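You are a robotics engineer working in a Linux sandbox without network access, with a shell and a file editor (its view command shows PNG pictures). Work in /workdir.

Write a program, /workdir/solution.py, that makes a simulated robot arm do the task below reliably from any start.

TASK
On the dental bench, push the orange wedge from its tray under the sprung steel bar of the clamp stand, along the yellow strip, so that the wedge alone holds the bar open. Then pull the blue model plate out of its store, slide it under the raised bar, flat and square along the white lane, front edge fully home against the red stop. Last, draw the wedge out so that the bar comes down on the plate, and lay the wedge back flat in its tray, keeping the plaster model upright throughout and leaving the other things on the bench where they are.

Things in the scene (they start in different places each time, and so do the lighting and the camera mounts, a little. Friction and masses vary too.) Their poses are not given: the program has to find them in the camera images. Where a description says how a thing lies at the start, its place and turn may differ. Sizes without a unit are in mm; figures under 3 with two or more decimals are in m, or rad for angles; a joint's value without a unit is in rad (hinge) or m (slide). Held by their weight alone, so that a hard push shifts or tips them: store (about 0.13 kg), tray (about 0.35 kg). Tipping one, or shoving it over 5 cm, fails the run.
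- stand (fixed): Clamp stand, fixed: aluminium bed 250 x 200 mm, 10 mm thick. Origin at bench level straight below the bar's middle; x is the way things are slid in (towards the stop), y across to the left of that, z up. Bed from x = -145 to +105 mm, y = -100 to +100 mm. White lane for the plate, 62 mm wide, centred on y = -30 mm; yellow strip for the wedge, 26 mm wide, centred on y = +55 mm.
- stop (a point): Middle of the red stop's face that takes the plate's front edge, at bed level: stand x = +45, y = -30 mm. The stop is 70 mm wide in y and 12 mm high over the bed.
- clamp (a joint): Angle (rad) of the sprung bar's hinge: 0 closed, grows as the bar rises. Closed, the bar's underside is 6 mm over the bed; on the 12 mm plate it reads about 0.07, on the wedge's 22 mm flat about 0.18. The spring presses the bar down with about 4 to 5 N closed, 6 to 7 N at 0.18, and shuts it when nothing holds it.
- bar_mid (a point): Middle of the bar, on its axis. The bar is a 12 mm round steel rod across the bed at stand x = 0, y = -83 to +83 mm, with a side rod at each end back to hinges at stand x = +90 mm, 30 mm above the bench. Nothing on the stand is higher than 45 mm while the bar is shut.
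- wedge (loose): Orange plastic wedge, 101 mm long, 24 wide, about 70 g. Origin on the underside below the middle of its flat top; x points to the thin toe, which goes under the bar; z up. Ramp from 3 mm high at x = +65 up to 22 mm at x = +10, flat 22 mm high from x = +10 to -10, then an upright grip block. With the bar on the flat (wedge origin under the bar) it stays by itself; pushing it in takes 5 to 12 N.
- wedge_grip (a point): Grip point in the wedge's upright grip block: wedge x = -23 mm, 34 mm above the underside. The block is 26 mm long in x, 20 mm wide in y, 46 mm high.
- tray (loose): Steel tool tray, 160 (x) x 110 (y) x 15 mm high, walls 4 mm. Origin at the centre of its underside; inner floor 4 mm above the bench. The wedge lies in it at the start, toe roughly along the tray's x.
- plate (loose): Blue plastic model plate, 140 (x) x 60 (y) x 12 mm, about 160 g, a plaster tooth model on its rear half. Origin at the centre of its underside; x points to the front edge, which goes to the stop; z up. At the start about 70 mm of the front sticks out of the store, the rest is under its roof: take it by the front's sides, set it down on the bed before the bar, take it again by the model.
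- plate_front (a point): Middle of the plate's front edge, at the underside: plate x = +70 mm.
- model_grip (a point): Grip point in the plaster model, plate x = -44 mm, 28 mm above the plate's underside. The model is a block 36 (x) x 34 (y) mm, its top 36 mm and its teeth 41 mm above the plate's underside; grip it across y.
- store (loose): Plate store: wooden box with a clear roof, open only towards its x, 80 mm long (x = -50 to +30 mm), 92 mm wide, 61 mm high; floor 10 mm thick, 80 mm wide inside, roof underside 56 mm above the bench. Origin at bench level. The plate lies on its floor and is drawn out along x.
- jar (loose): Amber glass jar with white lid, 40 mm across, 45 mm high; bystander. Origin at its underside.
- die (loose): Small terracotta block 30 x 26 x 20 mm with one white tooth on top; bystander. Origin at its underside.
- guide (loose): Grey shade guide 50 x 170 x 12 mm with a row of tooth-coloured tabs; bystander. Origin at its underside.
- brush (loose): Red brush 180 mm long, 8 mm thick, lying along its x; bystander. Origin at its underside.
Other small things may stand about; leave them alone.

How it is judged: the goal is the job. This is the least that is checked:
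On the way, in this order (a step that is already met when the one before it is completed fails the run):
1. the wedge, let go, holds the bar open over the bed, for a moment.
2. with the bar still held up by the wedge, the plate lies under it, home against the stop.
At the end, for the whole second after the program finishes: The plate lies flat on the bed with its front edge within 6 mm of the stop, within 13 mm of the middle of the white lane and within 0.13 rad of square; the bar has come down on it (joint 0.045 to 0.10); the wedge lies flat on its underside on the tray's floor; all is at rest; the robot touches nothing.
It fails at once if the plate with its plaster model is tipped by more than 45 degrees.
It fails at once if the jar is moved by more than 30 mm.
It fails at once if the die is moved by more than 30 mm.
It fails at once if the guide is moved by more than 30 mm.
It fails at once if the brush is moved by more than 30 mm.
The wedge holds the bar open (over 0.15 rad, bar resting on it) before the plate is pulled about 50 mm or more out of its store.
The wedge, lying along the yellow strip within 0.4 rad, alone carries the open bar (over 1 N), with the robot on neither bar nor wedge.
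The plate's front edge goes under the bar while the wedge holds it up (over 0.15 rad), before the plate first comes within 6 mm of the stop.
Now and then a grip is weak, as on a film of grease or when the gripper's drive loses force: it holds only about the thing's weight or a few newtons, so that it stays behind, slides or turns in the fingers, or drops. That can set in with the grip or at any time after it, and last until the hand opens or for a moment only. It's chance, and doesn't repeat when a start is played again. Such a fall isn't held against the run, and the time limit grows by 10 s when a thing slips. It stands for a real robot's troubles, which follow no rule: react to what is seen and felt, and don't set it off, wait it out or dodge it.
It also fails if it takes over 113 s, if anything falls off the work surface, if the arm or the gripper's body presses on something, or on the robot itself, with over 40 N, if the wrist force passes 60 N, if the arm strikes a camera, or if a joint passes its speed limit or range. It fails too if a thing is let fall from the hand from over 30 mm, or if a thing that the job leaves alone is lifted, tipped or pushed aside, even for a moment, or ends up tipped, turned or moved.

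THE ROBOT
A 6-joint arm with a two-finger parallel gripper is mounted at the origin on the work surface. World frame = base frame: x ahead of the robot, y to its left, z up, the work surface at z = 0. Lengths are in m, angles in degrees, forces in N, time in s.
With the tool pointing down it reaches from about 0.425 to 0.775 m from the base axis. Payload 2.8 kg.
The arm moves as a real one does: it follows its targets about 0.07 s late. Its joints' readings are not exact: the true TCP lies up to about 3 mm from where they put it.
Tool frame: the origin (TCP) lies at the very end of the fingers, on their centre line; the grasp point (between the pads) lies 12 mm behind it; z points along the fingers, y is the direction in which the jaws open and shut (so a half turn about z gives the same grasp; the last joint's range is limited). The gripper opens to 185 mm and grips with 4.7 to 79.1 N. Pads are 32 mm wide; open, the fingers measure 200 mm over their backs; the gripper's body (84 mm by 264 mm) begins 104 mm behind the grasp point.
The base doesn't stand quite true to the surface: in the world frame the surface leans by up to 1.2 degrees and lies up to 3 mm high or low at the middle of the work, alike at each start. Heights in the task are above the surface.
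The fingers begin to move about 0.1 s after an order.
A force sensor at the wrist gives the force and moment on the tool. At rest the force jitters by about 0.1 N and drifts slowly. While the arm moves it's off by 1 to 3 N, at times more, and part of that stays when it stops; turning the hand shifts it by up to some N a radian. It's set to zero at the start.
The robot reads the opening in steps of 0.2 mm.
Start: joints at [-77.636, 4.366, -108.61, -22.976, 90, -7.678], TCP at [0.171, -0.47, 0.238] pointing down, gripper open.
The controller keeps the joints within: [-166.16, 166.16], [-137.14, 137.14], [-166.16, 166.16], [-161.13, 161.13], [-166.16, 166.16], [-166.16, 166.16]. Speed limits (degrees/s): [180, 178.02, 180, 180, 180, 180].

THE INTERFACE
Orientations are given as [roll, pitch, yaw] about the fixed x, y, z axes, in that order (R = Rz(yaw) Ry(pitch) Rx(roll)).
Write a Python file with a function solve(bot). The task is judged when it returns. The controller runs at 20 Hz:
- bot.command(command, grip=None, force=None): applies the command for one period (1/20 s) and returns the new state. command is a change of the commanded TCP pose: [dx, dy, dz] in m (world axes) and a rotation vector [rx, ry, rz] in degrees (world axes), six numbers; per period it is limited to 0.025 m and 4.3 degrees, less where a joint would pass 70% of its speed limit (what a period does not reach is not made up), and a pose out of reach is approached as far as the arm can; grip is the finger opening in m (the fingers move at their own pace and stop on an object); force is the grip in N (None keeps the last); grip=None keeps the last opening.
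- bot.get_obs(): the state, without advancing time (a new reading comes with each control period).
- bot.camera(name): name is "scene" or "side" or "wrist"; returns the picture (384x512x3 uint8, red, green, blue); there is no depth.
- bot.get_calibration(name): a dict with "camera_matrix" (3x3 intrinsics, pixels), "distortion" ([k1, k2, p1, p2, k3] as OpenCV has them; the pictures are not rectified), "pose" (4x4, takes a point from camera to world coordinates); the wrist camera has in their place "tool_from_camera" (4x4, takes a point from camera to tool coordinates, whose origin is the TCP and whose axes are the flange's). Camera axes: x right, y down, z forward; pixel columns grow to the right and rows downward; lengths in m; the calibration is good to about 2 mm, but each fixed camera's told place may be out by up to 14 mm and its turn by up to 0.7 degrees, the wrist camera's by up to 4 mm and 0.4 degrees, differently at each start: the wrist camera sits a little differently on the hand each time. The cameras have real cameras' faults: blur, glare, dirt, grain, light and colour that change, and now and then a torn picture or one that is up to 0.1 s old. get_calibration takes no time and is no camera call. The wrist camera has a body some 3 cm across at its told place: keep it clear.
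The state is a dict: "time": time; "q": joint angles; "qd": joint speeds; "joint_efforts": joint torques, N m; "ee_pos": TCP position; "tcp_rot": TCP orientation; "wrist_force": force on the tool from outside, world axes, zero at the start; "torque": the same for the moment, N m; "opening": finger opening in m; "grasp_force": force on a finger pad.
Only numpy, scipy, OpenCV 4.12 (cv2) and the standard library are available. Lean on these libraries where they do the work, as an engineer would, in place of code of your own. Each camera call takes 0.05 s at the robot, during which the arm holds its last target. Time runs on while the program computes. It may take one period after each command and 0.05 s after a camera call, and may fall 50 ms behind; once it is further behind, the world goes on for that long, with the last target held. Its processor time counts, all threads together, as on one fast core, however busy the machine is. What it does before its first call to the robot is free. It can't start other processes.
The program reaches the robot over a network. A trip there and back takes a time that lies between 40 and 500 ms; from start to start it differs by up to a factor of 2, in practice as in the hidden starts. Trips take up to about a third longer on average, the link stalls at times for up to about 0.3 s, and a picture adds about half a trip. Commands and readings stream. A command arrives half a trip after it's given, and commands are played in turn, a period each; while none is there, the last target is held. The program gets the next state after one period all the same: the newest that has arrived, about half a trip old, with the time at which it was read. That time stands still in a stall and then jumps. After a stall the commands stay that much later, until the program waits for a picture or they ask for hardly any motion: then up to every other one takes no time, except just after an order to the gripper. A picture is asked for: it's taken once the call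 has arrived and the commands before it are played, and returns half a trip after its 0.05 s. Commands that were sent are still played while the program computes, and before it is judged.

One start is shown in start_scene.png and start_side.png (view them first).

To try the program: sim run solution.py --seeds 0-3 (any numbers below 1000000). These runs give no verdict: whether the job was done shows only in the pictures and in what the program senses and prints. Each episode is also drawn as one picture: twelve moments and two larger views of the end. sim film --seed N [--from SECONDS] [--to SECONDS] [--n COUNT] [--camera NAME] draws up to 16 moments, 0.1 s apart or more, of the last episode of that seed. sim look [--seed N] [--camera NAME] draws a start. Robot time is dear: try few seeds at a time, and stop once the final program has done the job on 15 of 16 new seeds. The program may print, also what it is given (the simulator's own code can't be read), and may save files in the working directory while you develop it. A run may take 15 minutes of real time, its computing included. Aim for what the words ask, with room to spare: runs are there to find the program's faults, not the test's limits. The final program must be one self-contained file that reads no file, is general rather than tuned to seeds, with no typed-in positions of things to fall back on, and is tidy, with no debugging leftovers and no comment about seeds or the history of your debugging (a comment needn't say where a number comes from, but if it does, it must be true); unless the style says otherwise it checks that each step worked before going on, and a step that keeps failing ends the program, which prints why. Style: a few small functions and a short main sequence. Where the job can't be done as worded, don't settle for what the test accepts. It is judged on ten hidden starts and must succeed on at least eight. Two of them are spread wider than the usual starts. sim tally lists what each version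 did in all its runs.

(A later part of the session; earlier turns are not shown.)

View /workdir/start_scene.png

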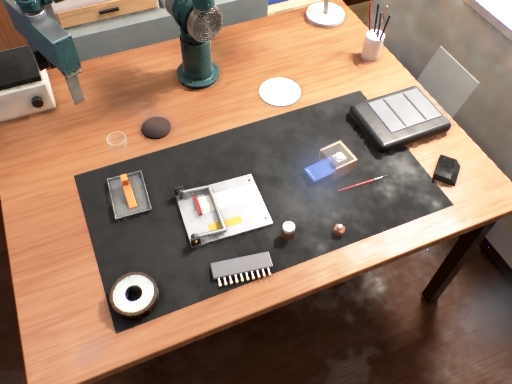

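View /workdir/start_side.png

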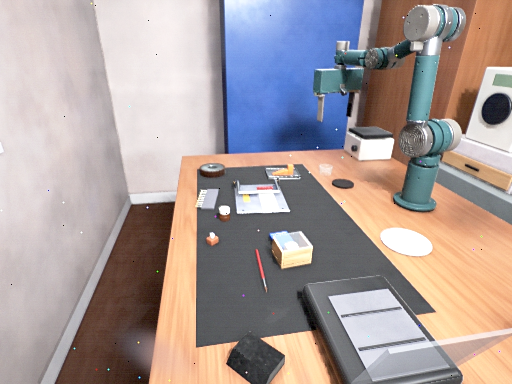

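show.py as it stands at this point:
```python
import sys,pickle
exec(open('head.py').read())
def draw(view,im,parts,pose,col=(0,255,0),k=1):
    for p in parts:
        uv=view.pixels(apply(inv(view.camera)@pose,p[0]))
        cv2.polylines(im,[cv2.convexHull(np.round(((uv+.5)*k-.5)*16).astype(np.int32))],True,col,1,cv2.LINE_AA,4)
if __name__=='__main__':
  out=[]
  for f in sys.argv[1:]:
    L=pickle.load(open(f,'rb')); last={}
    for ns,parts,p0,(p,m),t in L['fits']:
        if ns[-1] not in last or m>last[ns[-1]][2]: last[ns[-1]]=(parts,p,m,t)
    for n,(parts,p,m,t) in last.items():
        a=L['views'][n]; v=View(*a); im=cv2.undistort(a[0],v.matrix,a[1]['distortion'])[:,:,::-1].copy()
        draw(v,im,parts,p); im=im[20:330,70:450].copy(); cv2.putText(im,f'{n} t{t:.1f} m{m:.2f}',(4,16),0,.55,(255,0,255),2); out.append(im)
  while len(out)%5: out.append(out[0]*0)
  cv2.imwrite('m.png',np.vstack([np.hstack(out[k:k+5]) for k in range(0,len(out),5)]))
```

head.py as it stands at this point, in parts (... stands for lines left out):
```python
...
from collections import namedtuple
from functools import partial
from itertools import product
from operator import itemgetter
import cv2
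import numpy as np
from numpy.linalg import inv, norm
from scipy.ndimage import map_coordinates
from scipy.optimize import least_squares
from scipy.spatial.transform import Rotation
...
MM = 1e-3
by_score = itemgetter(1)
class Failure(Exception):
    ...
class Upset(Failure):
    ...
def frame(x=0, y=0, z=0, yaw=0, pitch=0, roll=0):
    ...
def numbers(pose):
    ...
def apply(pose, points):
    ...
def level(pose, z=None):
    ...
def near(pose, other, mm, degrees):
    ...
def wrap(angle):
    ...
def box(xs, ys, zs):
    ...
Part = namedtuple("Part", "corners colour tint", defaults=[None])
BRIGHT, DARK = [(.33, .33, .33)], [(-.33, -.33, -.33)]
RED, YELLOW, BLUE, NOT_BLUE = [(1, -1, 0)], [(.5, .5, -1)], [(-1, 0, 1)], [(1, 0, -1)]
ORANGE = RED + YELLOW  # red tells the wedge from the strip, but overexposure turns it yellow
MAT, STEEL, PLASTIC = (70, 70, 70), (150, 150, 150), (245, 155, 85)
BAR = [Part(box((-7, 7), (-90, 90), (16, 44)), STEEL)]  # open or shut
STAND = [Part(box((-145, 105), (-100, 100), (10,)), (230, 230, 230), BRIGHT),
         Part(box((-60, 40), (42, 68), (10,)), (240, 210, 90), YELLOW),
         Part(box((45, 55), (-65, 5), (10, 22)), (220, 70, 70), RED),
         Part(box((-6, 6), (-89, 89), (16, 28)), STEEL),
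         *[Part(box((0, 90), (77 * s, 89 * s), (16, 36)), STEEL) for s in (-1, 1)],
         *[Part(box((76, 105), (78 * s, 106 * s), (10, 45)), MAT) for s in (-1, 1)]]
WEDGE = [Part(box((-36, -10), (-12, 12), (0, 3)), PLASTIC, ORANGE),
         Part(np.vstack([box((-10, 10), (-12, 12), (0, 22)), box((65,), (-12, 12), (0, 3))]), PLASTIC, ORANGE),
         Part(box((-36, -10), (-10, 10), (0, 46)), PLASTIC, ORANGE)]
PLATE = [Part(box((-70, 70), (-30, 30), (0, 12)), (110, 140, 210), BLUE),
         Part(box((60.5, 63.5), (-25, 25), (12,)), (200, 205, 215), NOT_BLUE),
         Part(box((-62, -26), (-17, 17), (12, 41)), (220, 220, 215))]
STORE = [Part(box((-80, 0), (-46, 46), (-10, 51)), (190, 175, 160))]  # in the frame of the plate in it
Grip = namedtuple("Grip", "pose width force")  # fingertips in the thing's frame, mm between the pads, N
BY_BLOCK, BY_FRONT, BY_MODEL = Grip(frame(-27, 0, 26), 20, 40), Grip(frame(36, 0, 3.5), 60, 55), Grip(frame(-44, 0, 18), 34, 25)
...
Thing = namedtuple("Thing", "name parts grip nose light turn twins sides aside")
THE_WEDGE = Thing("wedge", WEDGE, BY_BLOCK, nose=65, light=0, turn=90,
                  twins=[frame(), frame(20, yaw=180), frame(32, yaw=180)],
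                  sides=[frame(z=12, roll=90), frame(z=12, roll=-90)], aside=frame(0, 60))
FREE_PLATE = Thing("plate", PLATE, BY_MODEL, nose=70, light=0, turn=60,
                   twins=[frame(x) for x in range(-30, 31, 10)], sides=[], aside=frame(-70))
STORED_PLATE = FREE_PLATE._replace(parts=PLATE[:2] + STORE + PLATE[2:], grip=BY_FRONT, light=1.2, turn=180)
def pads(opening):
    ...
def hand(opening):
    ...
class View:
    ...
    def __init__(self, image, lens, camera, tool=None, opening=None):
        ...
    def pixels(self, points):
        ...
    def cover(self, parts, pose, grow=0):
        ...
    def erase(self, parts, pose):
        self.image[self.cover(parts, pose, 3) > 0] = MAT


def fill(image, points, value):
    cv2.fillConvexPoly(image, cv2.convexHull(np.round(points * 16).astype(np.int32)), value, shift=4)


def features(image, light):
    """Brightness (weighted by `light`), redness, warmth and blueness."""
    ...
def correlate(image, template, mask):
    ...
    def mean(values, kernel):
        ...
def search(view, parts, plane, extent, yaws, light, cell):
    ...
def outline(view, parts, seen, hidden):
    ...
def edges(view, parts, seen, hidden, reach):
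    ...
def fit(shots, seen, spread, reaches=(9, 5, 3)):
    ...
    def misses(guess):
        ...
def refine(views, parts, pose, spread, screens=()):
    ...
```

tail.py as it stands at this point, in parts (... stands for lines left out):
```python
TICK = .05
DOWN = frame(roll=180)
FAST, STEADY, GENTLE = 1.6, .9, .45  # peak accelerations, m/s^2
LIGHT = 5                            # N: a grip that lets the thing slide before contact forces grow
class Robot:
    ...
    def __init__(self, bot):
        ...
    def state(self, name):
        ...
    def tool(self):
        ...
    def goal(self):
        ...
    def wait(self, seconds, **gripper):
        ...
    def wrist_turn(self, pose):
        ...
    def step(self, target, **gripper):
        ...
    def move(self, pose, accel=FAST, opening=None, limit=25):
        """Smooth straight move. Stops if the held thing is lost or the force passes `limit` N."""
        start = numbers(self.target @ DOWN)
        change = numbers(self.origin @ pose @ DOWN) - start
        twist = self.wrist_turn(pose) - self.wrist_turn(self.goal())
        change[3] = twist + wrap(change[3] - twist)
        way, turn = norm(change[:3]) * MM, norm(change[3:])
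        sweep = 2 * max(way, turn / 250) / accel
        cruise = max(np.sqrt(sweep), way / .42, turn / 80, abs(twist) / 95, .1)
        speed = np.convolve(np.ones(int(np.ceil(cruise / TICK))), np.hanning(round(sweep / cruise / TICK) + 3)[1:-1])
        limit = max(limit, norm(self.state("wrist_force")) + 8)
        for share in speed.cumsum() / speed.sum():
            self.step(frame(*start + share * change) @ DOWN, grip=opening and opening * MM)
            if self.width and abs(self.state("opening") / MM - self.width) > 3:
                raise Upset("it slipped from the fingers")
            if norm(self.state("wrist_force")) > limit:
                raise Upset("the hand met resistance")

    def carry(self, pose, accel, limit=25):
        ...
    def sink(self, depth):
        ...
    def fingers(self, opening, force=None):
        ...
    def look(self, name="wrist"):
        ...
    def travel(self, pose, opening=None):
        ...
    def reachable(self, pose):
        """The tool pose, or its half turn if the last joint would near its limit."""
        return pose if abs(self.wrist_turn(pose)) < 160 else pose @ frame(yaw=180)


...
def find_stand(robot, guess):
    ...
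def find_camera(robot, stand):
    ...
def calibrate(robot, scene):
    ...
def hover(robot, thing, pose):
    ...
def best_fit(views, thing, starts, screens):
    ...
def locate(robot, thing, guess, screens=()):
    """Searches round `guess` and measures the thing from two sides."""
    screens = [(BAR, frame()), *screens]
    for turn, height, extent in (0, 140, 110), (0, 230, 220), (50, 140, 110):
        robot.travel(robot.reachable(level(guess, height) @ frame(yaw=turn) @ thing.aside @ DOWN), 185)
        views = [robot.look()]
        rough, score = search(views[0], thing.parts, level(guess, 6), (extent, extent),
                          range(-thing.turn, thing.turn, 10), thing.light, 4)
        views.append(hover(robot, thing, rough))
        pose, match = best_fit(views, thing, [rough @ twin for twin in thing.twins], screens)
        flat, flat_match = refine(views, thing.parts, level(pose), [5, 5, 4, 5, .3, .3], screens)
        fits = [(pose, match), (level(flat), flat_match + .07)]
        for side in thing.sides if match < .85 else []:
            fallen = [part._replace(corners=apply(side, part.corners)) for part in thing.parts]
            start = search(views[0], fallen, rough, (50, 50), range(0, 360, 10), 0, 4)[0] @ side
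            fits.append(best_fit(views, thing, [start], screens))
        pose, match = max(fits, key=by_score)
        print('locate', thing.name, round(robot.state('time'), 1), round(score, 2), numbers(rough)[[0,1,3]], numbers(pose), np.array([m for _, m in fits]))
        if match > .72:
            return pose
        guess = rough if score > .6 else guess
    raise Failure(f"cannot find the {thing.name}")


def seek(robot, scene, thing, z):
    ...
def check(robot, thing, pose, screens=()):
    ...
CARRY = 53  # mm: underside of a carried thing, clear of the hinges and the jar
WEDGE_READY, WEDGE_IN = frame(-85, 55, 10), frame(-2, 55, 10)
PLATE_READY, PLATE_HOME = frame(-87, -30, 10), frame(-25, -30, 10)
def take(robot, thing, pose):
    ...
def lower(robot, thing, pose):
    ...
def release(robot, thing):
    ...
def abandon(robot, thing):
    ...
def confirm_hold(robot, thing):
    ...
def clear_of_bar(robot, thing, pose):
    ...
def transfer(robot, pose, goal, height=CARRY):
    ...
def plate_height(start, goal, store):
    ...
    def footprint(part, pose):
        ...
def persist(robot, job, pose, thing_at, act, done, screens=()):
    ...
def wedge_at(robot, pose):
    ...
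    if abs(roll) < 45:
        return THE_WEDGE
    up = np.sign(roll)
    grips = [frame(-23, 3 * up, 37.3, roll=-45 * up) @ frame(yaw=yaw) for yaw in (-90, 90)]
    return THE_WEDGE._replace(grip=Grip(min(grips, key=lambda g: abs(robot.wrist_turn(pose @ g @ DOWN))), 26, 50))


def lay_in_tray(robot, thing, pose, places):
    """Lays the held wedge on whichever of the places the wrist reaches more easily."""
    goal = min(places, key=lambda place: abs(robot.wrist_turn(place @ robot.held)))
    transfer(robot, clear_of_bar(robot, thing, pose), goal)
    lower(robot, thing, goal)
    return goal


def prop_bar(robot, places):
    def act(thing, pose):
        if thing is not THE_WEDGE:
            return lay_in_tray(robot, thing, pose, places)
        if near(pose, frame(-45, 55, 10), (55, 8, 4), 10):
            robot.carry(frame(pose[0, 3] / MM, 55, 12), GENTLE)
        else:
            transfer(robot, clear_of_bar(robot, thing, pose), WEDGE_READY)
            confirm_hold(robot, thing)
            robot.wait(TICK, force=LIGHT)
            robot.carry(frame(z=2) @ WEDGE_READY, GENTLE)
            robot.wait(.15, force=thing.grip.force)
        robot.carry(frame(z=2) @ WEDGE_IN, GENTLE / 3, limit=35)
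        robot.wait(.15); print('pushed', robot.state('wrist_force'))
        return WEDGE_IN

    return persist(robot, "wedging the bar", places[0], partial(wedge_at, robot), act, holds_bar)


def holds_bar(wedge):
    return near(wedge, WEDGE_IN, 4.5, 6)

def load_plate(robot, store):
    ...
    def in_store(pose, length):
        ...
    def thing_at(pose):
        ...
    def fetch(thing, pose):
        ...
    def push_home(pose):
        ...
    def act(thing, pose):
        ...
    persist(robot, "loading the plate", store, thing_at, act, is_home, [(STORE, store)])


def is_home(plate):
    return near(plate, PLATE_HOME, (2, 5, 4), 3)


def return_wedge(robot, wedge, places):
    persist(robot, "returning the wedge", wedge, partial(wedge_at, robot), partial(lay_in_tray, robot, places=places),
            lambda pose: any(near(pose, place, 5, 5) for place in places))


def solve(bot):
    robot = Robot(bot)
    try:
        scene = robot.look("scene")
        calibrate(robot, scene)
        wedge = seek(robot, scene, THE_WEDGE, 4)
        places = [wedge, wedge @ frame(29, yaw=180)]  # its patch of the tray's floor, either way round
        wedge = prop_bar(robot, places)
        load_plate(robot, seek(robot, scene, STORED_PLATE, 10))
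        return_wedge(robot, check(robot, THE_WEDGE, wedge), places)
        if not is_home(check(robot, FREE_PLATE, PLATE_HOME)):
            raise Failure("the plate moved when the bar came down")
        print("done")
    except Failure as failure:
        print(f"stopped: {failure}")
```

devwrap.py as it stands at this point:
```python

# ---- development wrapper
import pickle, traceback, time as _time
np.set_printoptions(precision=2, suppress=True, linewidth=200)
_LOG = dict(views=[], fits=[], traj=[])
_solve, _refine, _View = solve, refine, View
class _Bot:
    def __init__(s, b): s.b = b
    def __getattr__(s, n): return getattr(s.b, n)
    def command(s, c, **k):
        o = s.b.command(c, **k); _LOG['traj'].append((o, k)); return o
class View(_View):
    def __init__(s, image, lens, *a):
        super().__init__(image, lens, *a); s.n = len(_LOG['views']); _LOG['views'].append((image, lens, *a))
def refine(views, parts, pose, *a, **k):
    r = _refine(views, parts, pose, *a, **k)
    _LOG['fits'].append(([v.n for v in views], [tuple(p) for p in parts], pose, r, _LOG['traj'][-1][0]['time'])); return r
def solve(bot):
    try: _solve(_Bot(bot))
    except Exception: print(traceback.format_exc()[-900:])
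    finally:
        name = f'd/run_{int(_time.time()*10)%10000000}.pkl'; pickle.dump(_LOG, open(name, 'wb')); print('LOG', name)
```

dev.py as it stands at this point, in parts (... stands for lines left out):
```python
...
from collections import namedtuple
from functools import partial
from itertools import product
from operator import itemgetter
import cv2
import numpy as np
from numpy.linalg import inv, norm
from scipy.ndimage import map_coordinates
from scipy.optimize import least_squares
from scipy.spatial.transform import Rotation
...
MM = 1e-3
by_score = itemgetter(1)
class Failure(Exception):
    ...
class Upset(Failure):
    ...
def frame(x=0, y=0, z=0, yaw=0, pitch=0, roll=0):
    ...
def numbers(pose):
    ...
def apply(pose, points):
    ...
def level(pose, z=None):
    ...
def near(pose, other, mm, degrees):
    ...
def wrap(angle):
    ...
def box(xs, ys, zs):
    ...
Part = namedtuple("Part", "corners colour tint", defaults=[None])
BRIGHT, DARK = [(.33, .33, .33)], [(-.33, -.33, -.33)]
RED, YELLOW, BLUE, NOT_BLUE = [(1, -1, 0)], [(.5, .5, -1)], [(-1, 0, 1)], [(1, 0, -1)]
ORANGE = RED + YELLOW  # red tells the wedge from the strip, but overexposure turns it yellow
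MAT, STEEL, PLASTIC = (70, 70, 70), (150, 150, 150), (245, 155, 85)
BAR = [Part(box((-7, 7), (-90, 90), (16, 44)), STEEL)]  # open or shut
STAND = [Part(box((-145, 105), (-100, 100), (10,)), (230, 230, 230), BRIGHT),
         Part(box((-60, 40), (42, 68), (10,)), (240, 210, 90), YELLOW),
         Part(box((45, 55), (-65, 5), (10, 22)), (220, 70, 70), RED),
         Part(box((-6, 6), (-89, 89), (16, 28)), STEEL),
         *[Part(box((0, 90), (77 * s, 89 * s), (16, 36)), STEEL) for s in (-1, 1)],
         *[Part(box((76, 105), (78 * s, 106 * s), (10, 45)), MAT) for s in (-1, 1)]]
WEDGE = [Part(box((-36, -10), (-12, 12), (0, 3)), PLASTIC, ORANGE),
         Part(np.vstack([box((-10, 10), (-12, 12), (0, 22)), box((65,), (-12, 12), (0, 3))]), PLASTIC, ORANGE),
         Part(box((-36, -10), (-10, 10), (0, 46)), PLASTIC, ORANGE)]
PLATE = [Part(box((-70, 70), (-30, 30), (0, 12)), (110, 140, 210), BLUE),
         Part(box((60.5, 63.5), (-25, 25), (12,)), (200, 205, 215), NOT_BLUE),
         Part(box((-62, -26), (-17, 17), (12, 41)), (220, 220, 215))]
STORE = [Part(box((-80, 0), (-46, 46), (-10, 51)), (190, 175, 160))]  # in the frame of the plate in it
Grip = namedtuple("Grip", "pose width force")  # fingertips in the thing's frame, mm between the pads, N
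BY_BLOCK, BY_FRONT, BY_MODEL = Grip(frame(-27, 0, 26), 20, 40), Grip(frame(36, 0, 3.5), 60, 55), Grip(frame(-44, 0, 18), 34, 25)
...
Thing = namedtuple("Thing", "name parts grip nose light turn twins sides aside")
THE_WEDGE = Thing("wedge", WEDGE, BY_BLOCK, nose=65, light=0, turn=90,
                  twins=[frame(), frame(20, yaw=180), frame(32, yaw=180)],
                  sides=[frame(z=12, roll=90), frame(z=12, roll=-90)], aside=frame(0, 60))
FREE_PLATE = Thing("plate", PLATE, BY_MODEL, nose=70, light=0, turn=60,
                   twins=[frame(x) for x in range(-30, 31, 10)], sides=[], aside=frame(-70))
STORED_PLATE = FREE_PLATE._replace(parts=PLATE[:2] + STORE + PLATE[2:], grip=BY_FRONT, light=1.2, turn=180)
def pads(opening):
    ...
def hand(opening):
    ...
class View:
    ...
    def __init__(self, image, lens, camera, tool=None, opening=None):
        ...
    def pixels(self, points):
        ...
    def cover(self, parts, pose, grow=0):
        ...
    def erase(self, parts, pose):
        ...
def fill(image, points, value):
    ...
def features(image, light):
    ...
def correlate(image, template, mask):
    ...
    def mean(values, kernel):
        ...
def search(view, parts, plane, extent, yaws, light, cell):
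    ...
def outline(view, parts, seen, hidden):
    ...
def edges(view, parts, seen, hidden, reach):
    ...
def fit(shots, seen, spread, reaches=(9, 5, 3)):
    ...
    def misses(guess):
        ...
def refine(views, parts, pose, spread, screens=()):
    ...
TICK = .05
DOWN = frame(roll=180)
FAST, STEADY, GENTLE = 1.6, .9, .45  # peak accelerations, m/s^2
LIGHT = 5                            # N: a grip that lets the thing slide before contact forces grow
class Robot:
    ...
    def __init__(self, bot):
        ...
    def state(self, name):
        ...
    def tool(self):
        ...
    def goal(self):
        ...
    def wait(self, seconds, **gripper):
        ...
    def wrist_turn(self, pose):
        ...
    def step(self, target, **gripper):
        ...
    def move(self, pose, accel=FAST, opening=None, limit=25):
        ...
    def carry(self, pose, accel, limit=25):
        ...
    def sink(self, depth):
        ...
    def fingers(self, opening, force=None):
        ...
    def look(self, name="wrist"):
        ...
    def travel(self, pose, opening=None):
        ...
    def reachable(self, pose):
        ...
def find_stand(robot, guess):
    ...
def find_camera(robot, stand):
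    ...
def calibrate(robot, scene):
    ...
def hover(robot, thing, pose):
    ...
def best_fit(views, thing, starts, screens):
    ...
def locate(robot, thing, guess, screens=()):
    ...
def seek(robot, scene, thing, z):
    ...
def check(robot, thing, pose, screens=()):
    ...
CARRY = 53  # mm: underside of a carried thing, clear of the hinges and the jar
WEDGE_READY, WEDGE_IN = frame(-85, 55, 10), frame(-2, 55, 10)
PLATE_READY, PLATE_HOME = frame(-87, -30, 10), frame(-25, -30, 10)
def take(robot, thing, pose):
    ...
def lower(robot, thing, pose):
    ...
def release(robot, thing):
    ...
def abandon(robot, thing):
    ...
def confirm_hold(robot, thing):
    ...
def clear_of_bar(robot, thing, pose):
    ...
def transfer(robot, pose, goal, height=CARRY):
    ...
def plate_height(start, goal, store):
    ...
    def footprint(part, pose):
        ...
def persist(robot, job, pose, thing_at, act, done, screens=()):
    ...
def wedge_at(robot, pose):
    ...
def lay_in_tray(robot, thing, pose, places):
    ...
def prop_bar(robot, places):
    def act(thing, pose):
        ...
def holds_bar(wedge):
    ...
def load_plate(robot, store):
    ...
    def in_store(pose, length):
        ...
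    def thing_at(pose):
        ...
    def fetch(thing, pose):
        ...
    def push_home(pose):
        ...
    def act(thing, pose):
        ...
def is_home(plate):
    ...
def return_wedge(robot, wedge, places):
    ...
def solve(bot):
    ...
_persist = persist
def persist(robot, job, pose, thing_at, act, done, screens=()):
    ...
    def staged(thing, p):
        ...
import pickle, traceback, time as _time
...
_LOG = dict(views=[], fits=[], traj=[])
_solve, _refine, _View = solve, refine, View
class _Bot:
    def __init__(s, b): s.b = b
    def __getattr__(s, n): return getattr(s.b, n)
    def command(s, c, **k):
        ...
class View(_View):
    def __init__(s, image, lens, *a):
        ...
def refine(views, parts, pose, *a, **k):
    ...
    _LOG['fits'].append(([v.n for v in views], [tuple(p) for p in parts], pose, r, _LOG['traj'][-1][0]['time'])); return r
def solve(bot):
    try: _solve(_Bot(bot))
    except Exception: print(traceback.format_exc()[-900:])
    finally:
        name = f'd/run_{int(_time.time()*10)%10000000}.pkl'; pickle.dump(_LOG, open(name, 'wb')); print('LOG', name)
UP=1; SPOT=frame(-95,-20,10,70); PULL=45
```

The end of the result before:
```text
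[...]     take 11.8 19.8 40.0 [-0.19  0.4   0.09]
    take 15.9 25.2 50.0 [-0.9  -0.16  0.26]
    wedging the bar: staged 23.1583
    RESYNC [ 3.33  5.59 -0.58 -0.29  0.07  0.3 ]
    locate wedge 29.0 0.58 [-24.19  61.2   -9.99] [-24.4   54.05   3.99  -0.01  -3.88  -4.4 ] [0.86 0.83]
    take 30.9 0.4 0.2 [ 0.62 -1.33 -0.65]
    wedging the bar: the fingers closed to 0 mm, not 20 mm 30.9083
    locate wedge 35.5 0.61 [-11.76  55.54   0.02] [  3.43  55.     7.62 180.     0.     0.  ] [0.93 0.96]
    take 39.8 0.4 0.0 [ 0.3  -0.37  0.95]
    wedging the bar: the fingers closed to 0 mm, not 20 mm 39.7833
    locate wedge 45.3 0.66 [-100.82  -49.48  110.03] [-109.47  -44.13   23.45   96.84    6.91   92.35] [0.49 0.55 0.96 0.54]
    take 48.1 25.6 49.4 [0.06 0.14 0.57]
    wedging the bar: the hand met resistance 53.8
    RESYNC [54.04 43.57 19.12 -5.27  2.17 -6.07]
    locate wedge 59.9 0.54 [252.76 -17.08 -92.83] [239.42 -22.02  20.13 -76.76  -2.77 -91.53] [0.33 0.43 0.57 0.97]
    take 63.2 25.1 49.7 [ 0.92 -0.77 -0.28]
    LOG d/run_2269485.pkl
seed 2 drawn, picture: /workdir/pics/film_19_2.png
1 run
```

```bash
cd /workdir; python3 show.py d/run_2269485.pkl; sim film --seed 2 --from 46 --to 64.4 --n 16 --camera scene; python3 - <<'E'
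import pickle,numpy as np
np.set_printoptions(precision=0,suppress=True,linewidth=200)
L=pickle.load(open('d/run_2269485.pkl','rb'))
for o,k in L['traj'][::6]:
    if 12<o['time']<24 or 46<o['time']: print(round(o['time'],1),o['ee_pos']*1e3,o['tcp_rot'],o['q'],o['wrist_force'])
E
```

View /workdir/m.png

View /workdir/pics/film_19_2.png

```text
picture: /workdir/pics/part_1_2.png
12.3 [ 513. -410.   34.] [180.   0.  -2.] [-44.  45. -93. -48.  90. -43.] [0. 0. 0.]
12.6 [ 514. -410.   34.] [180.   0.  -2.] [-44.  45. -93. -48.  90. -43.] [-0.  1.  0.]
12.8 [ 514. -411.   35.] [180.   0.  -2.] [-44.  45. -93. -48.  90. -43.] [-0.  1. -1.]
13.2 [ 514. -410.   72.] [180.   0.  -1.] [-44.  41. -92. -42.  90. -43.] [0. 1. 2.]
13.5 [ 517. -410.   81.] [180.  -1.  -3.] [-44.  40. -92. -42.  90. -41.] [1. 0. 1.]
13.8 [ 518. -409.   80.] [180.  -8. -18.] [ -46.   40. -101.  -58.   93.  -27.] [-0. -0. -1.]
14.0 [ 518. -411.   84.] [180. -17. -36.] [ -45.   42. -111.  -80.   93.   -9.] [-1. -1.  0.]
14.4 [ 518. -410.   83.] [180. -30. -60.] [ -40.   50. -117. -104.   80.   18.] [-0. -0.  0.]
14.7 [ 517. -407.   82.] [179. -40. -81.] [ -32.   56. -114. -108.   61.   41.] [-0.  1.  1.]
15.0 [ 520. -406.   84.] [179. -45. -91.] [ -28.   57. -110. -101.   51.   54.] [-0.  0.  0.]
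15.2 [ 519. -407.   73.] [179. -45. -91.] [ -28.   58. -110. -102.   51.   54.] [-1.  0.  1.]
15.6 [ 518. -406.   43.] [179. -45. -91.] [ -28.   63. -108. -105.   51.   54.] [-0.  0. -0.]
15.9 [ 518. -407.   44.] [179. -45. -91.] [ -28.   63. -108. -105.   50.   54.] [-0.  0.  0.]
16.2 [ 518. -407.   45.] [179. -45. -91.] [ -28.   63. -108. -105.   50.   54.] [-0.  0. -1.]
16.5 [ 520. -409.   59.] [180. -45. -91.] [ -28.   61. -108. -104.   50.   54.] [-0. -0. -2.]
16.8 [ 520. -409.  101.] [-180.  -46.  -92.] [ -28.   54. -110. -100.   50.   54.] [-1. -1.  1.]
17.0 [ 519. -408.  102.] [179. -45. -91.] [ -28.   54. -111.  -99.   50.   54.] [ 0. -0. -1.]
17.4 [ 518. -396.   98.] [179. -45. -92.] [ -27.   53. -111.  -97.   49.   57.] [-0. -0. -1.]
17.6 [ 524. -330.   96.] [179. -45. -97.] [ -20.   47. -114.  -82.   46.   73.] [-1. -1. -0.]
17.9 [ 532. -229.   96.] [ 178.  -46. -104.] [ -10.   38. -109.  -51.   45.   98.] [-1. -1.  1.]
18.2 [ 548. -101.  100.] [ 179.  -46. -115.] [  1.  38. -90. -12.  50. 125.] [1. 1. 0.]
18.5 [556. -31.  99.] [ 179.  -46. -120.] [  6.  42. -75.   4.  55. 137.] [ 0.  1. -1.]
18.9 [558. -18.  99.] [ 179.  -46. -121.] [  7.  43. -72.   7.  56. 139.] [-0. -0. -1.]
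19.1 [559. -15.  96.] [ 179.  -43. -121.] [  7.  42. -75.   3.  58. 137.] [ 0.  0. -1.]
19.5 [557. -19.  91.] [ 180.  -29. -121.] [  2.  34. -92. -19.  67. 127.] [ 0.  0. -1.]
19.7 [551. -28.  85.] [ 180.   -8. -122.] [  -6.   28. -110.  -45.   83.  116.] [-0. -1.  0.]
20.0 [546. -38.  80.] [-180.   15. -122.] [ -19.   29. -124.  -67.  105.  103.] [-1. -1.  0.]
20.4 [539. -48.  69.] [ 180.   38. -122.] [ -31.   36. -132.  -78.  128.   91.] [-1. -1. -2.]
20.6 [538. -51.  67.] [-180.   44. -122.] [ -34.   38. -133.  -79.  134.   87.] [-1. -1. -1.]
21.0 [538. -51.  66.] [-180.   44. -122.] [ -34.   39. -133.  -80.  134.   87.] [-0. -1. -1.]
21.2 [537. -51.  46.] [-180.   44. -122.] [ -35.   43. -133.  -84.  134.   87.] [-1.  0. -1.]
21.6 [535. -50.  28.] [ 180.   44. -122.] [ -35.   46. -133.  -87.  134.   87.] [-0. -0. -2.]
21.9 [536. -51.  29.] [ 180.   44. -122.] [ -35.   46. -133.  -87.  134.   87.] [-0. -1. -1.]
22.1 [537. -51.  27.] [-180.   45. -122.] [ -35.   47. -133.  -88.  134.   87.] [-1. -1.  2.]
22.4 [537. -51.  26.] [-180.   45. -122.] [ -35.   47. -133.  -88.  135.   87.] [-1. -1. -0.]
22.7 [537. -51.  26.] [-180.   45. -122.] [ -35.   47. -133.  -88.  135.   87.] [-1. -1. -0.]
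23.1 [536. -51.  31.] [ 180.   44. -122.] [ -35.   46. -133.  -86.  134.   87.] [-1. -0. -3.]
23.4 [538. -52.  83.] [-179.   44. -122.] [ -35.   35. -133.  -76.  134.   87.] [-1. -0.  1.]
23.6 [537. -51.  86.] [-180.   44. -122.] [ -35.   34. -133.  -75.  134.   87.] [-0. -1. -0.]
23.9 [537. -51.  86.] [-180.   44. -122.] [ -35.   34. -133.  -75.  134.   87.] [-1. -1. -0.]
46.0 [524. -20.  86.] [-178.  -10.   23.] [ -14.   26. -130.  -73.   98.  -37.] [-1.  1.  0.]
46.4 [524. -27.  82.] [-174.  -23.   43.] [ -23.   28. -133.  -76.  113.  -66.] [-2.  1. -1.]
46.6 [523. -32.  77.] [-171.  -34.   58.] [ -29.   28. -125.  -55.  124.  -92.] [-1. -0. -0.]
47.0 [531. -41.  80.] [-169.  -45.   75.] [ -31.   33. -102.  -17.  128. -121.] [ 0. -0. -0.]
47.3 [530. -40.  78.] [-169.  -46.   76.] [ -31.   33. -101.  -15.  128. -122.] [-2.  1.  1.]
47.5 [530. -41.  43.] [-169.  -46.   76.] [ -31.   37. -103.  -20.  128. -122.] [-1.  0. -0.]
47.9 [530. -41.  28.] [-169.  -46.   76.] [ -31.   39. -103.  -23.  128. -122.] [-1.  1.  0.]
48.1 [530. -41.  28.] [-169.  -46.   76.] [ -31.   39. -103.  -23.  128. -122.] [-0.  0.  0.]
48.4 [529. -41.  28.] [-169.  -46.   76.] [ -31.   39. -103.  -23.  128. -122.] [-1.  1.  1.]
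48.7 [530. -43.  30.] [-170.  -43.   76.] [ -30.   38. -105.  -27.  126. -119.] [-1.  0. -1.]
49.0 [530. -34.  43.] [-172.  -23.   78.] [ -22.   32. -112.  -42.  111. -104.] [-1.  0. -1.]
49.4 [531. -24.  59.] [-175.   -1.   80.] [ -10.   29. -115.  -48.   91.  -90.] [-0.  1. -0.]
49.6 [531. -13.  77.] [-178.   22.   82.] [   2.   30. -113.  -46.   69.  -78.] [-1.  2. -0.]
50.0 [532.  -4.  89.] [-180.   41.   84.] [  11.   33. -108.  -36.   51.  -67.] [-1.  1. -1.]
50.2 [533.  -2.  92.] [180.  45.  84.] [  13.   34. -107.  -33.   47.  -64.] [-1.  1. -1.]
50.6 [533.  -3.  91.] [180.  46.  83.] [  13.   34. -105.  -30.   47.  -63.] [-1.  2. -1.]
50.9 [538. -33.  91.] [179.  46.  70.] [  8.  37. -93. -14.  51. -52.] [-1.  2. -2.]
51.1 [545. -80.  92.] [179.  46.  50.] [  1.  43. -74.   6.  57. -39.] [ 0.  2. -1.]
51.4 [ 553. -137.   92.] [179.  46.  25.] [ -9.  54. -47.  29.  65. -26.] [ 0.  1. -1.]
51.8 [ 561. -186.   92.] [179.  45.   5.] [-17.  71.  -8.  54.  73. -16.] [ 1.  3. -1.]
52.0 [ 542. -225.   82.] [178.  44. -15.] [-25.  75.   0.  58.  81.  -7.] [ 0.  1. -2.]
52.3 [ 527. -267.   79.] [178.  42. -37.] [-34.  75.   0.  58.  90.   3.] [-0.  0. -2.]
52.6 [ 527. -324.   76.] [178.  42. -64.] [-43.  76.   0.  55. 102.  16.] [ 0. -2. -0.]
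52.9 [ 532. -366.   74.] [178.  42. -81.] [-49.  82.  12.  58. 109.  25.] [-0. -2. -1.]
53.3 [ 534. -376.   74.] [178.  42. -86.] [-50.  84.  17.  60. 111.  28.] [-0. -0. -1.]
53.6 [ 534. -376.   71.] [178.  42. -86.] [-50.  85.  18.  60. 111.  28.] [-0. -0. -1.]
53.9 [ 536. -378.   48.] [179.  42. -86.] [-50.  89.  23.  61. 112.  28.] [-2. -6. 32.]
54.2 [ 534. -377.   31.] [178.  42. -86.] [-50.  92.  26.  61. 112.  28.] [-0. -1.  2.]
54.5 [ 533. -378.   30.] [178.  42. -86.] [-50.  92.  26.  61. 111.  28.] [ 1. -1.  3.]
54.8 [ 533. -377.   30.] [178.  42. -86.] [-50.  92.  26.  61. 111.  28.] [-0. -0. -0.]
55.1 [ 533. -377.   29.] [178.  42. -86.] [-50.  92.  26.  61. 111.  28.] [-1. -0. -0.]
55.4 [ 532. -375.   52.] [178.  42. -86.] [-50.  88.  21.  61. 111.  28.] [ 0. -1.  1.]
55.7 [ 532. -374.   62.] [177.  41. -88.] [-50.  90.  29.  65. 112.  30.] [ 1.  0. -2.]
55.9 [ 527. -376.   66.] [177.  37. -95.] [-51.  97.  48.  71. 112.  37.] [ 0. -0. -1.]
56.3 [ 506. -385.   85.] [ 176.   24. -120.] [-52. 109.  82.  77. 110.  64.] [-1. -0. -1.]
56.6 [ 486. -392.  101.] [ 175.   13. -140.] [-51. 112.  94.  77. 103.  88.] [-1.  0.  1.]
56.9 [ 467. -396.  117.] [ 174.    2. -161.] [-48. 109.  94.  79.  94. 113.] [ 0.  0. -0.]
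57.7 [ 459. -398.  124.] [ 174.   -3. -170.] [-48. 107.  91.  81.  91. 122.] [-1. -0. -0.]
58.0 [ 459. -398.  124.] [ 174.   -3. -170.] [-48. 107.  91.  81.  91. 123.] [-1. -1. -0.]
58.3 [ 487. -390.  111.] [177.  -2. 180.] [-45. 110.  92.  76.  91. 135.] [-2. -1. -2.]
58.6 [ 529. -372.   89.] [180.  -1. 166.] [-41. 114.  92.  69.  90. 153.] [ 0.  1. -0.]
60.1 [ 532. -373.   87.] [-180.   -1.  165.] [-41. 115.  92.  68.  90. 154.] [-1.  0. -0.]
60.4 [ 532. -374.   86.] [-180.    1.  168.] [-41. 116.  94.  68.  90. 151.] [0. 0. 0.]
60.7 [ 531. -376.   84.] [ 179.    9. -172.] [-45. 120. 101.  66.  98. 128.] [-1.  0. -0.]
61.0 [ 530. -380.   82.] [ 178.   19. -151.] [-50. 121. 100.  67. 109. 101.] [-2.  0. -1.]
61.3 [ 529. -384.   81.] [ 177.   28. -132.] [-53. 115.  88.  73. 117.  76.] [-1. -0. -1.]
61.6 [ 527. -387.   79.] [ 176.   38. -111.] [-54. 102.  59.  74. 118.  49.] [ 0. -0. -1.]
61.9 [ 527. -393.   79.] [175.  43. -99.] [-53.  87.  24.  64. 116.  35.] [ 0. -1. -0.]
62.2 [ 527. -392.   81.] [175.  44. -97.] [-53.  82.  13.  59. 115.  33.] [-0. -0. -0.]
62.5 [ 528. -392.   45.] [175.  44. -97.] [-53.  89.  22.  61. 115.  33.] [-0.  0. -1.]
62.8 [ 528. -391.   23.] [175.  44. -97.] [-53.  93.  25.  61. 115.  33.] [ 0. -1. -0.]
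63.1 [ 528. -390.   23.] [175.  44. -97.] [-53.  93.  25.  61. 115.  33.] [-0. -0. -0.]
63.4 [ 528. -390.   24.] [175.  44. -97.] [-53.  93.  25.  61. 115.  33.] [-0. -0. -1.]
63.7 [ 529. -390.   30.] [176.  42. -96.] [-52.  95.  32.  63. 114.  34.] [-0. -1. -2.]
64.0 [ 528. -385.   40.] [177.  28. -95.] [-49. 106.  63.  69. 107.  42.] [ 0. -2. -1.]
64.3 [ 528. -373.   56.] [179.   6. -94.] [-43. 117.  90.  68.  94.  51.] [ 0. -0. -1.]
```

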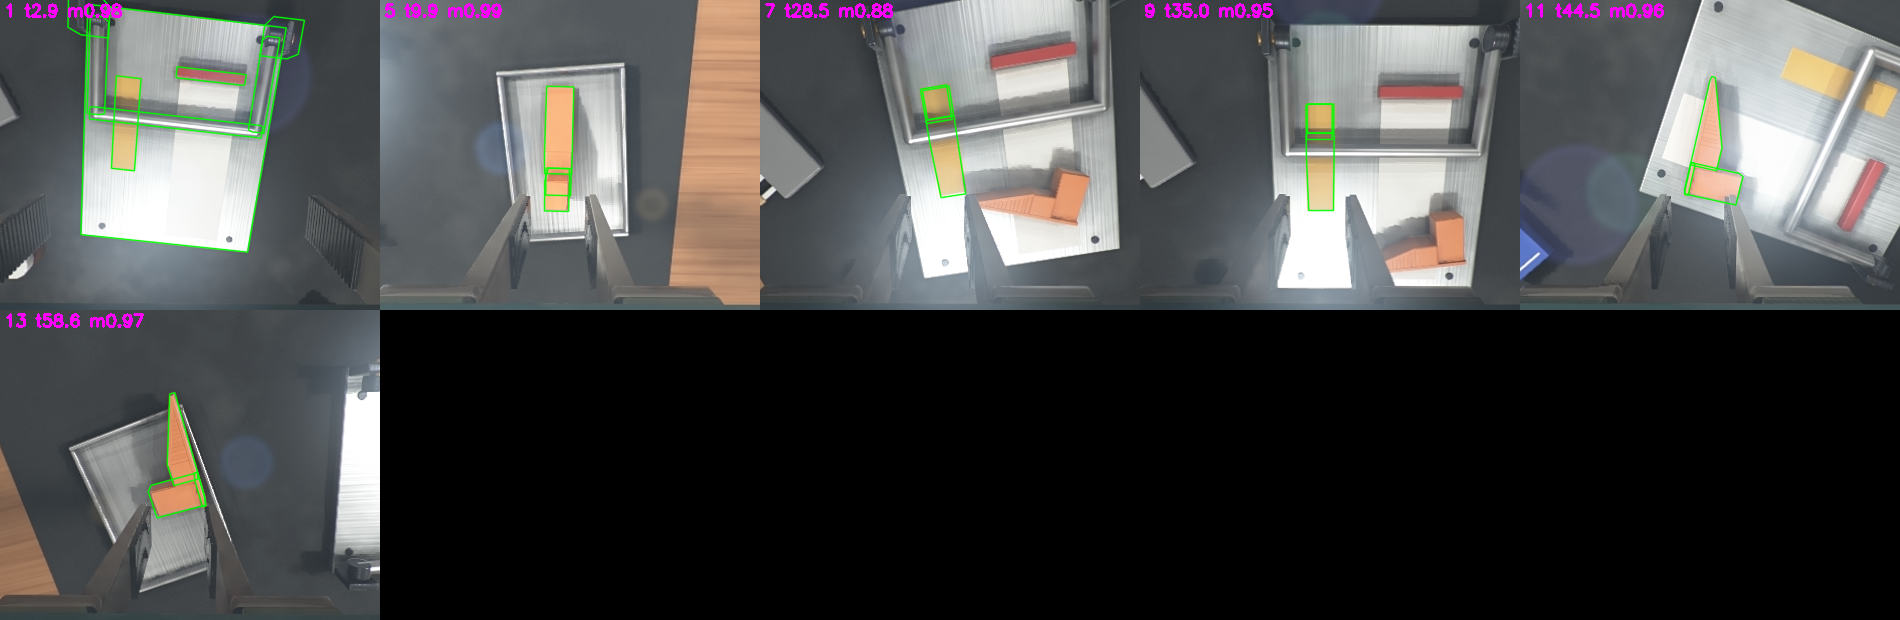

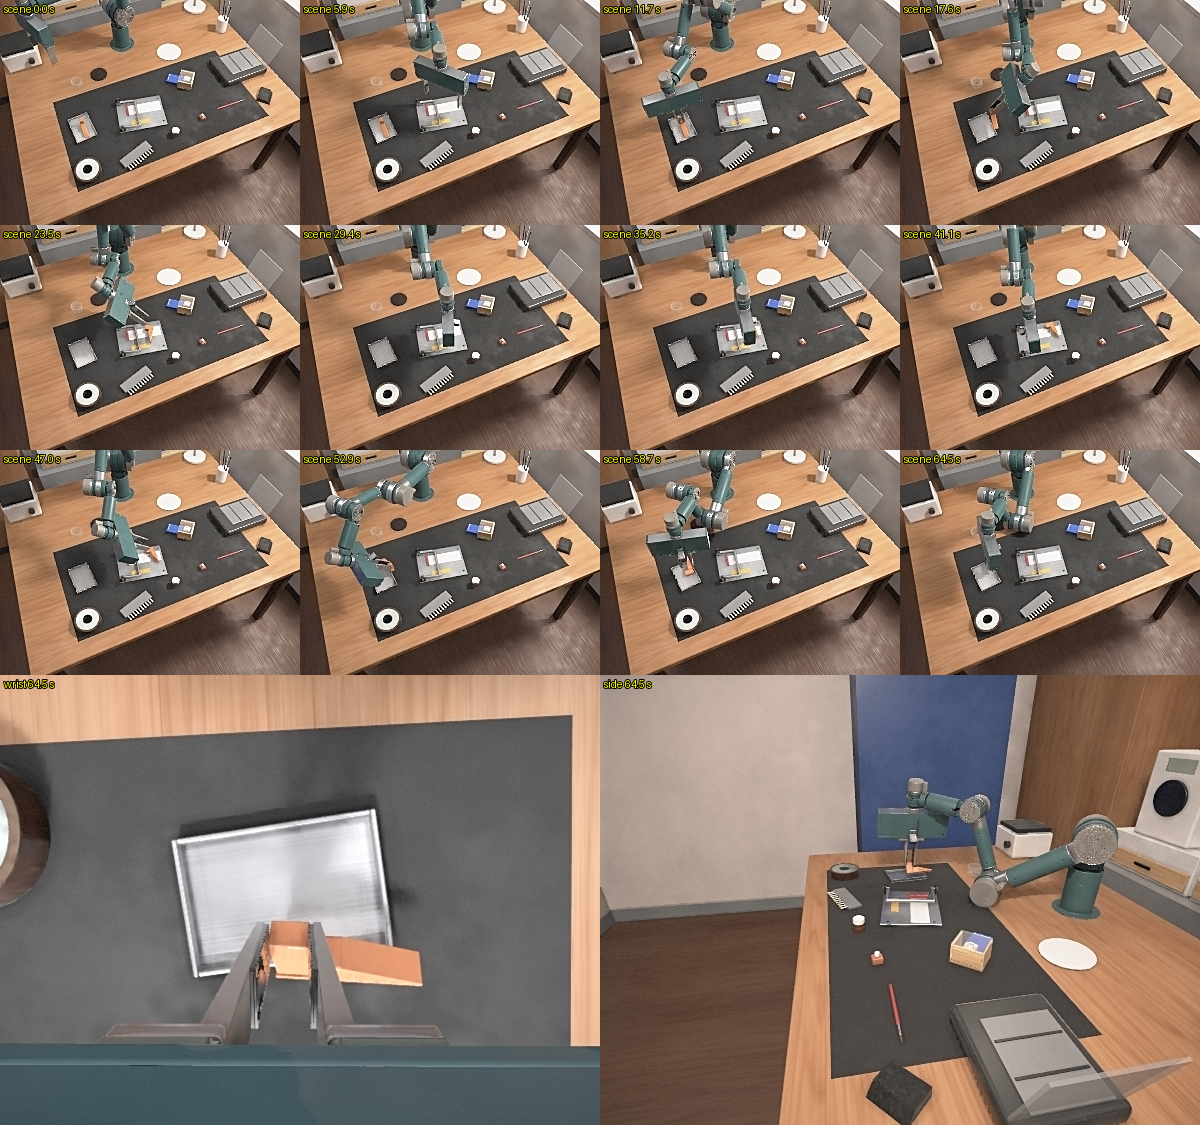

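```bash
cd /workdir; cat > t12.py <<'E'
exec(open('head.py').read())
import pickle,glob
np.set_printoptions(precision=2,suppress=True,linewidth=200)
def col(v,pose,P):
    uv=v.pixels(apply(inv(v.camera)@pose,np.array(P)*MM)); c=cv2.remap(v.image,uv[None].astype(np.float32),None,cv2.INTER_LINEAR)[0]
    h=(c[:,1]-c[:,2])/(c[:,0]-c[:,2]); return c.mean(0).round().tolist(),round(float(h.min()),2),round(float(h.max()),2)
for f in sorted(glob.glob('d/run_226[4-9]*.pkl')):
    L=pickle.load(open(f,'rb')); S=L['fits'][0][3][0]; v=View(*L['views'][1])
    r=[col(v,S,[(x,55,10) for x in (-55,-45,25,35)]),col(v,S,[(50,y,22) for y in (-50,-30,-10)])]
    for ns,parts,p0,(p,m),t in L['fits']:
        if len(ns)==1 and parts[0][1]==PLASTIC and near(p,frame(-3,55,10),6,5): r.append(col(View(*L['views'][ns[0]]),p,[(55,0,6),(40,0,12),(25,0,17),(-23,0,46)])); break
    print(f[6:13],*r)
E
python3 t12.py
```

```text
2264047 ([229.0, 213.0, 115.0], 0.85, 0.87) ([147.0, 84.0, 84.0], -0.03, 0.03) ([179.0, 113.0, 80.0], 0.32, 0.34)
2264131 ([255.0, 255.0, 193.0], 1.0, 1.0) ([240.0, 140.0, 142.0], -0.05, -0.0) ([255.0, 212.0, 144.0], 0.58, 0.63)
2265402 ([216.0, 194.0, 98.0], 0.78, 0.85) ([172.0, 88.0, 88.0], 0.0, 0.0) ([192.0, 114.0, 78.0], 0.31, 0.32)
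2265405 ([234.0, 205.0, 138.0], 0.67, 0.74) ([143.0, 67.0, 65.0], 0.02, 0.03) ([192.0, 118.0, 80.0], 0.34, 0.35)
2265625 ([249.0, 225.0, 146.0], 0.76, 0.78) ([203.0, 95.0, 99.0], -0.06, -0.02) ([239.0, 157.0, 122.0], 0.28, 0.32)
2265658 ([225.0, 179.0, 86.0], 0.66, 0.68) ([155.0, 66.0, 58.0], 0.08, 0.09) ([155.0, 84.0, 51.0], 0.31, 0.33)
2267471 ([246.0, 223.0, 143.0], 0.78, 0.78) ([191.0, 108.0, 113.0], -0.09, -0.04) ([248.0, 171.0, 127.0], 0.34, 0.37)
2267494 ([249.0, 231.0, 126.0], 0.85, 0.86) ([216.0, 108.0, 107.0], 0.01, 0.02) ([219.0, 136.0, 93.0], 0.33, 0.35)
2267510 ([249.0, 225.0, 145.0], 0.75, 0.79) ([203.0, 95.0, 98.0], -0.04, -0.03) ([238.0, 157.0, 122.0], 0.27, 0.32)
2267753 ([212.0, 192.0, 106.0], 0.77, 0.85) ([184.0, 103.0, 101.0], 0.01, 0.02) ([208.0, 133.0, 97.0], 0.32, 0.33)
2269485 ([226.0, 192.0, 129.0], 0.64, 0.67) ([187.0, 102.0, 109.0], -0.11, -0.08)
```

```bash
cd /workdir; python3 - <<'E'
s=open('head.py').read()
s=s.replace('''        self.image[self.cover(parts, pose, 3) > 0] = MAT
''','''        self.image[self.cover(parts, pose, 3) > 0] = MAT

    def erase_markings(self):
        """Greys out the stand's strip and stop, which pass for the wedge, except where the wedge's own hue shows."""
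        red, green, blue = cv2.split(cv2.blur(self.image, (3, 3)))
        hue = (green - blue) / np.maximum(red - blue, 1)
        marking = (self.cover(STAND[1:3], frame(), 4) > 0) & (red > blue) & ((hue < .17) | (hue > np.where(red > 252, .7, .53)))
        self.image[marking] = red[marking, None]
''')
open('head.py','w').write(s)
s=open('tail.py').read()
s=s.replace('''        views = [robot.look()]
        rough, score''','''        views = [robot.look()]
        views[0].erase_markings()
        rough, score''')
s=s.replace("way, turn = norm(change[:3]) * MM, norm(change[3:])","way, turn = norm(change[:3]) * MM, abs(change[3]) + 1.5 * norm(change[4:])")
s=s.replace('''        """The tool pose, or its half turn if the last joint would near its limit."""
''','''        """The tool pose, or its half turn if the last joint would near its limit."""
        if not .32 < norm((self.origin @ pose @ frame(z=-320))[:2, 3]) < .78:
            raise Failure("the wrist would have to go out of the arm's reach")
''')
a=s.index("def lay_in_tray("); b=s.index("def prop_bar(")
s=s[:a]+'''def stand_up(robot, thing, pose):
    """Turns the held wedge from its side onto its underside, where it lies."""
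    goal = level(pose @ frame(z=20), pose[2, 3] / MM - 12)
    robot.reachable(goal @ robot.held)
    robot.carry(frame(z=25) @ pose, STEADY)
    robot.carry(frame(z=20) @ goal, STEADY)
    lower(robot, thing, goal)
    return goal


'''+s[b:]
s=s.replace("return lay_in_tray(robot, thing, pose, places)","return stand_up(robot, thing, pose)").replace("def prop_bar(robot, places):","def prop_bar(robot, wedge):").replace('"wedging the bar", places[0],','"wedging the bar", wedge,')
a=s.index("def return_wedge("); b=s.index("def solve(")
s=s[:a]+'''def return_wedge(robot, wedge, place):
    """Lays the wedge on the patch of the tray's floor it came from, whichever way round suits the wrist."""
    places = [place, place @ frame(29, yaw=180)]

    def act(thing, pose):
        if thing is not THE_WEDGE:
            return stand_up(robot, thing, pose)
        goal = min(places, key=lambda option: abs(robot.wrist_turn(option @ robot.held)))
        transfer(robot, clear_of_bar(robot, thing, pose), goal)
        lower(robot, thing, goal)
        return goal

    def done(pose):
        return any(near(pose, option, 5, 5) for option in places)

    persist(robot, "returning the wedge", wedge, partial(wedge_at, robot), act, done)


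'''+s[b:]
s=s.replace('''        wedge = seek(robot, scene, THE_WEDGE, 4)
        places = [wedge, wedge @ frame(29, yaw=180)]  # its patch of the tray's floor, either way round
        wedge = prop_bar(robot, places)
''','''        in_tray = seek(robot, scene, THE_WEDGE, 4)
        wedge = prop_bar(robot, in_tray)
''').replace("wedge), places)","wedge), in_tray)")
open('tail.py','w').write(s)
E
(cat head.py tail.py stage1.py devwrap.py; echo "UP=1; SPOT=frame(-95,-20,10,70); PULL=45") > dev.py; sim run dev.py --seeds 2
```

```text
seed 2: ran (99.88 s, 2.95 s of it while the program computed)
  peaks (forces smoothed over 0.04 s; joint_speed as a share of its limit): {'wrist_N': 9.18, 'joint_speed': 0.7}
  printed:
    stand [ 573.96 -116.35   -0.89 -102.25   -0.01   -0.4 ] 0.9801136363636364
    pads [-5.84  1.4   1.  ] 0.9302325581395349
    calib 7.0 [ 575.37 -122.87    1.   -102.18   -0.31   -0.46] [ 0.24 -0.54  0.   -0.03  0.09  0.08] 0.9610526315789474
    locate wedge 10.7 0.88 [290.58  26.33 102.18] [288.65  26.58   6.49 100.78   0.     0.  ] [0.94 1.  ]
    take 12.1 19.8 40.0 [-0.04  0.42 -0.08]
    take 16.9 25.2 50.0 [-0.76  0.01  0.42]
    wedging the bar: staged 24.8167
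    RESYNC [ 3.43  5.75 -0.48 -0.3   0.05  0.32]
    locate wedge 30.9 0.55 [-80.67 -24.08  70.03] [-93.29 -16.04  21.74  69.62   1.87  90.38] [0.53 0.55 0.93 0.63]
    take 34.6 25.4 50.0 [ 0.22  0.67 -0.14]
    check wedge 43.1 0.7 [-74.78 -21.22   9.73  70.07  -0.     0.01] 0.91
    take 44.6 19.8 40.0 [-0.04 -0.31 -0.46]
    inhand 47.5 [ 0.29  0.49  0.09 -0.46 -0.03 -0.07] 1.0 40.0
    pushed [ 0.01  1.62 -8.36]
    check wedge 52.9 0.76 [-1.46 55.2   9.99  0.16  0.01 -0.01] 0.91
    locate plate 57.4 0.83 [-278.14 -178.41  -27.82] [-280.01 -179.57   11.26  -29.61    0.      0.  ] [0.89 0.96]
    take 59.0 59.7 55.0 [0.29 0.56 0.79]
    loading the plate: staged 60.7833
    locate plate 65.6 0.84 [-240.95 -201.81  -29.59] [-240.95 -201.14    8.2   -29.81    5.35    0.12] [1.   0.96]
    take 67.4 59.7 55.0 [-0.15 -0.11 -0.19]
    inhand 70.1 [-0.33  0.31 -0.15  0.38  1.07 -0.02] 0.72 55.0
    check plate 76.5 0.89 [-86.72 -28.89  10.     0.04   0.01  -0.  ] 1.0
    take 78.0 33.8 25.0 [-0.2  -0.01  0.49]
    home [-20.09 -29.72  10.61] [ 0.4  -0.12  0.63]
    check plate 83.6 0.74 [-25.   -29.4   10.01  -0.05   0.01  -0.  ] 1.0
    check wedge 85.0 0.76 [-0.71 55.23  9.98 -0.    0.01 -0.01] 0.94
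    take 86.4 19.8 40.0 [-0.07  0.66  1.12]
    inhand 89.4 [-0.73  0.59  0.19 -0.02 -1.05 -0.06] 0.89 40.0
    check wedge 96.0 0.9 [287.78  26.11   5.2  100.5    0.     0.  ] 1.0
    check plate 98.4 0.75 [-24.8  -29.33  10.01  -0.08   0.01  -0.  ] 1.0
    done
    LOG d/run_2271089.pkl
seed 2 drawn, picture: /workdir/pics/film_20_2.png
1 run
```

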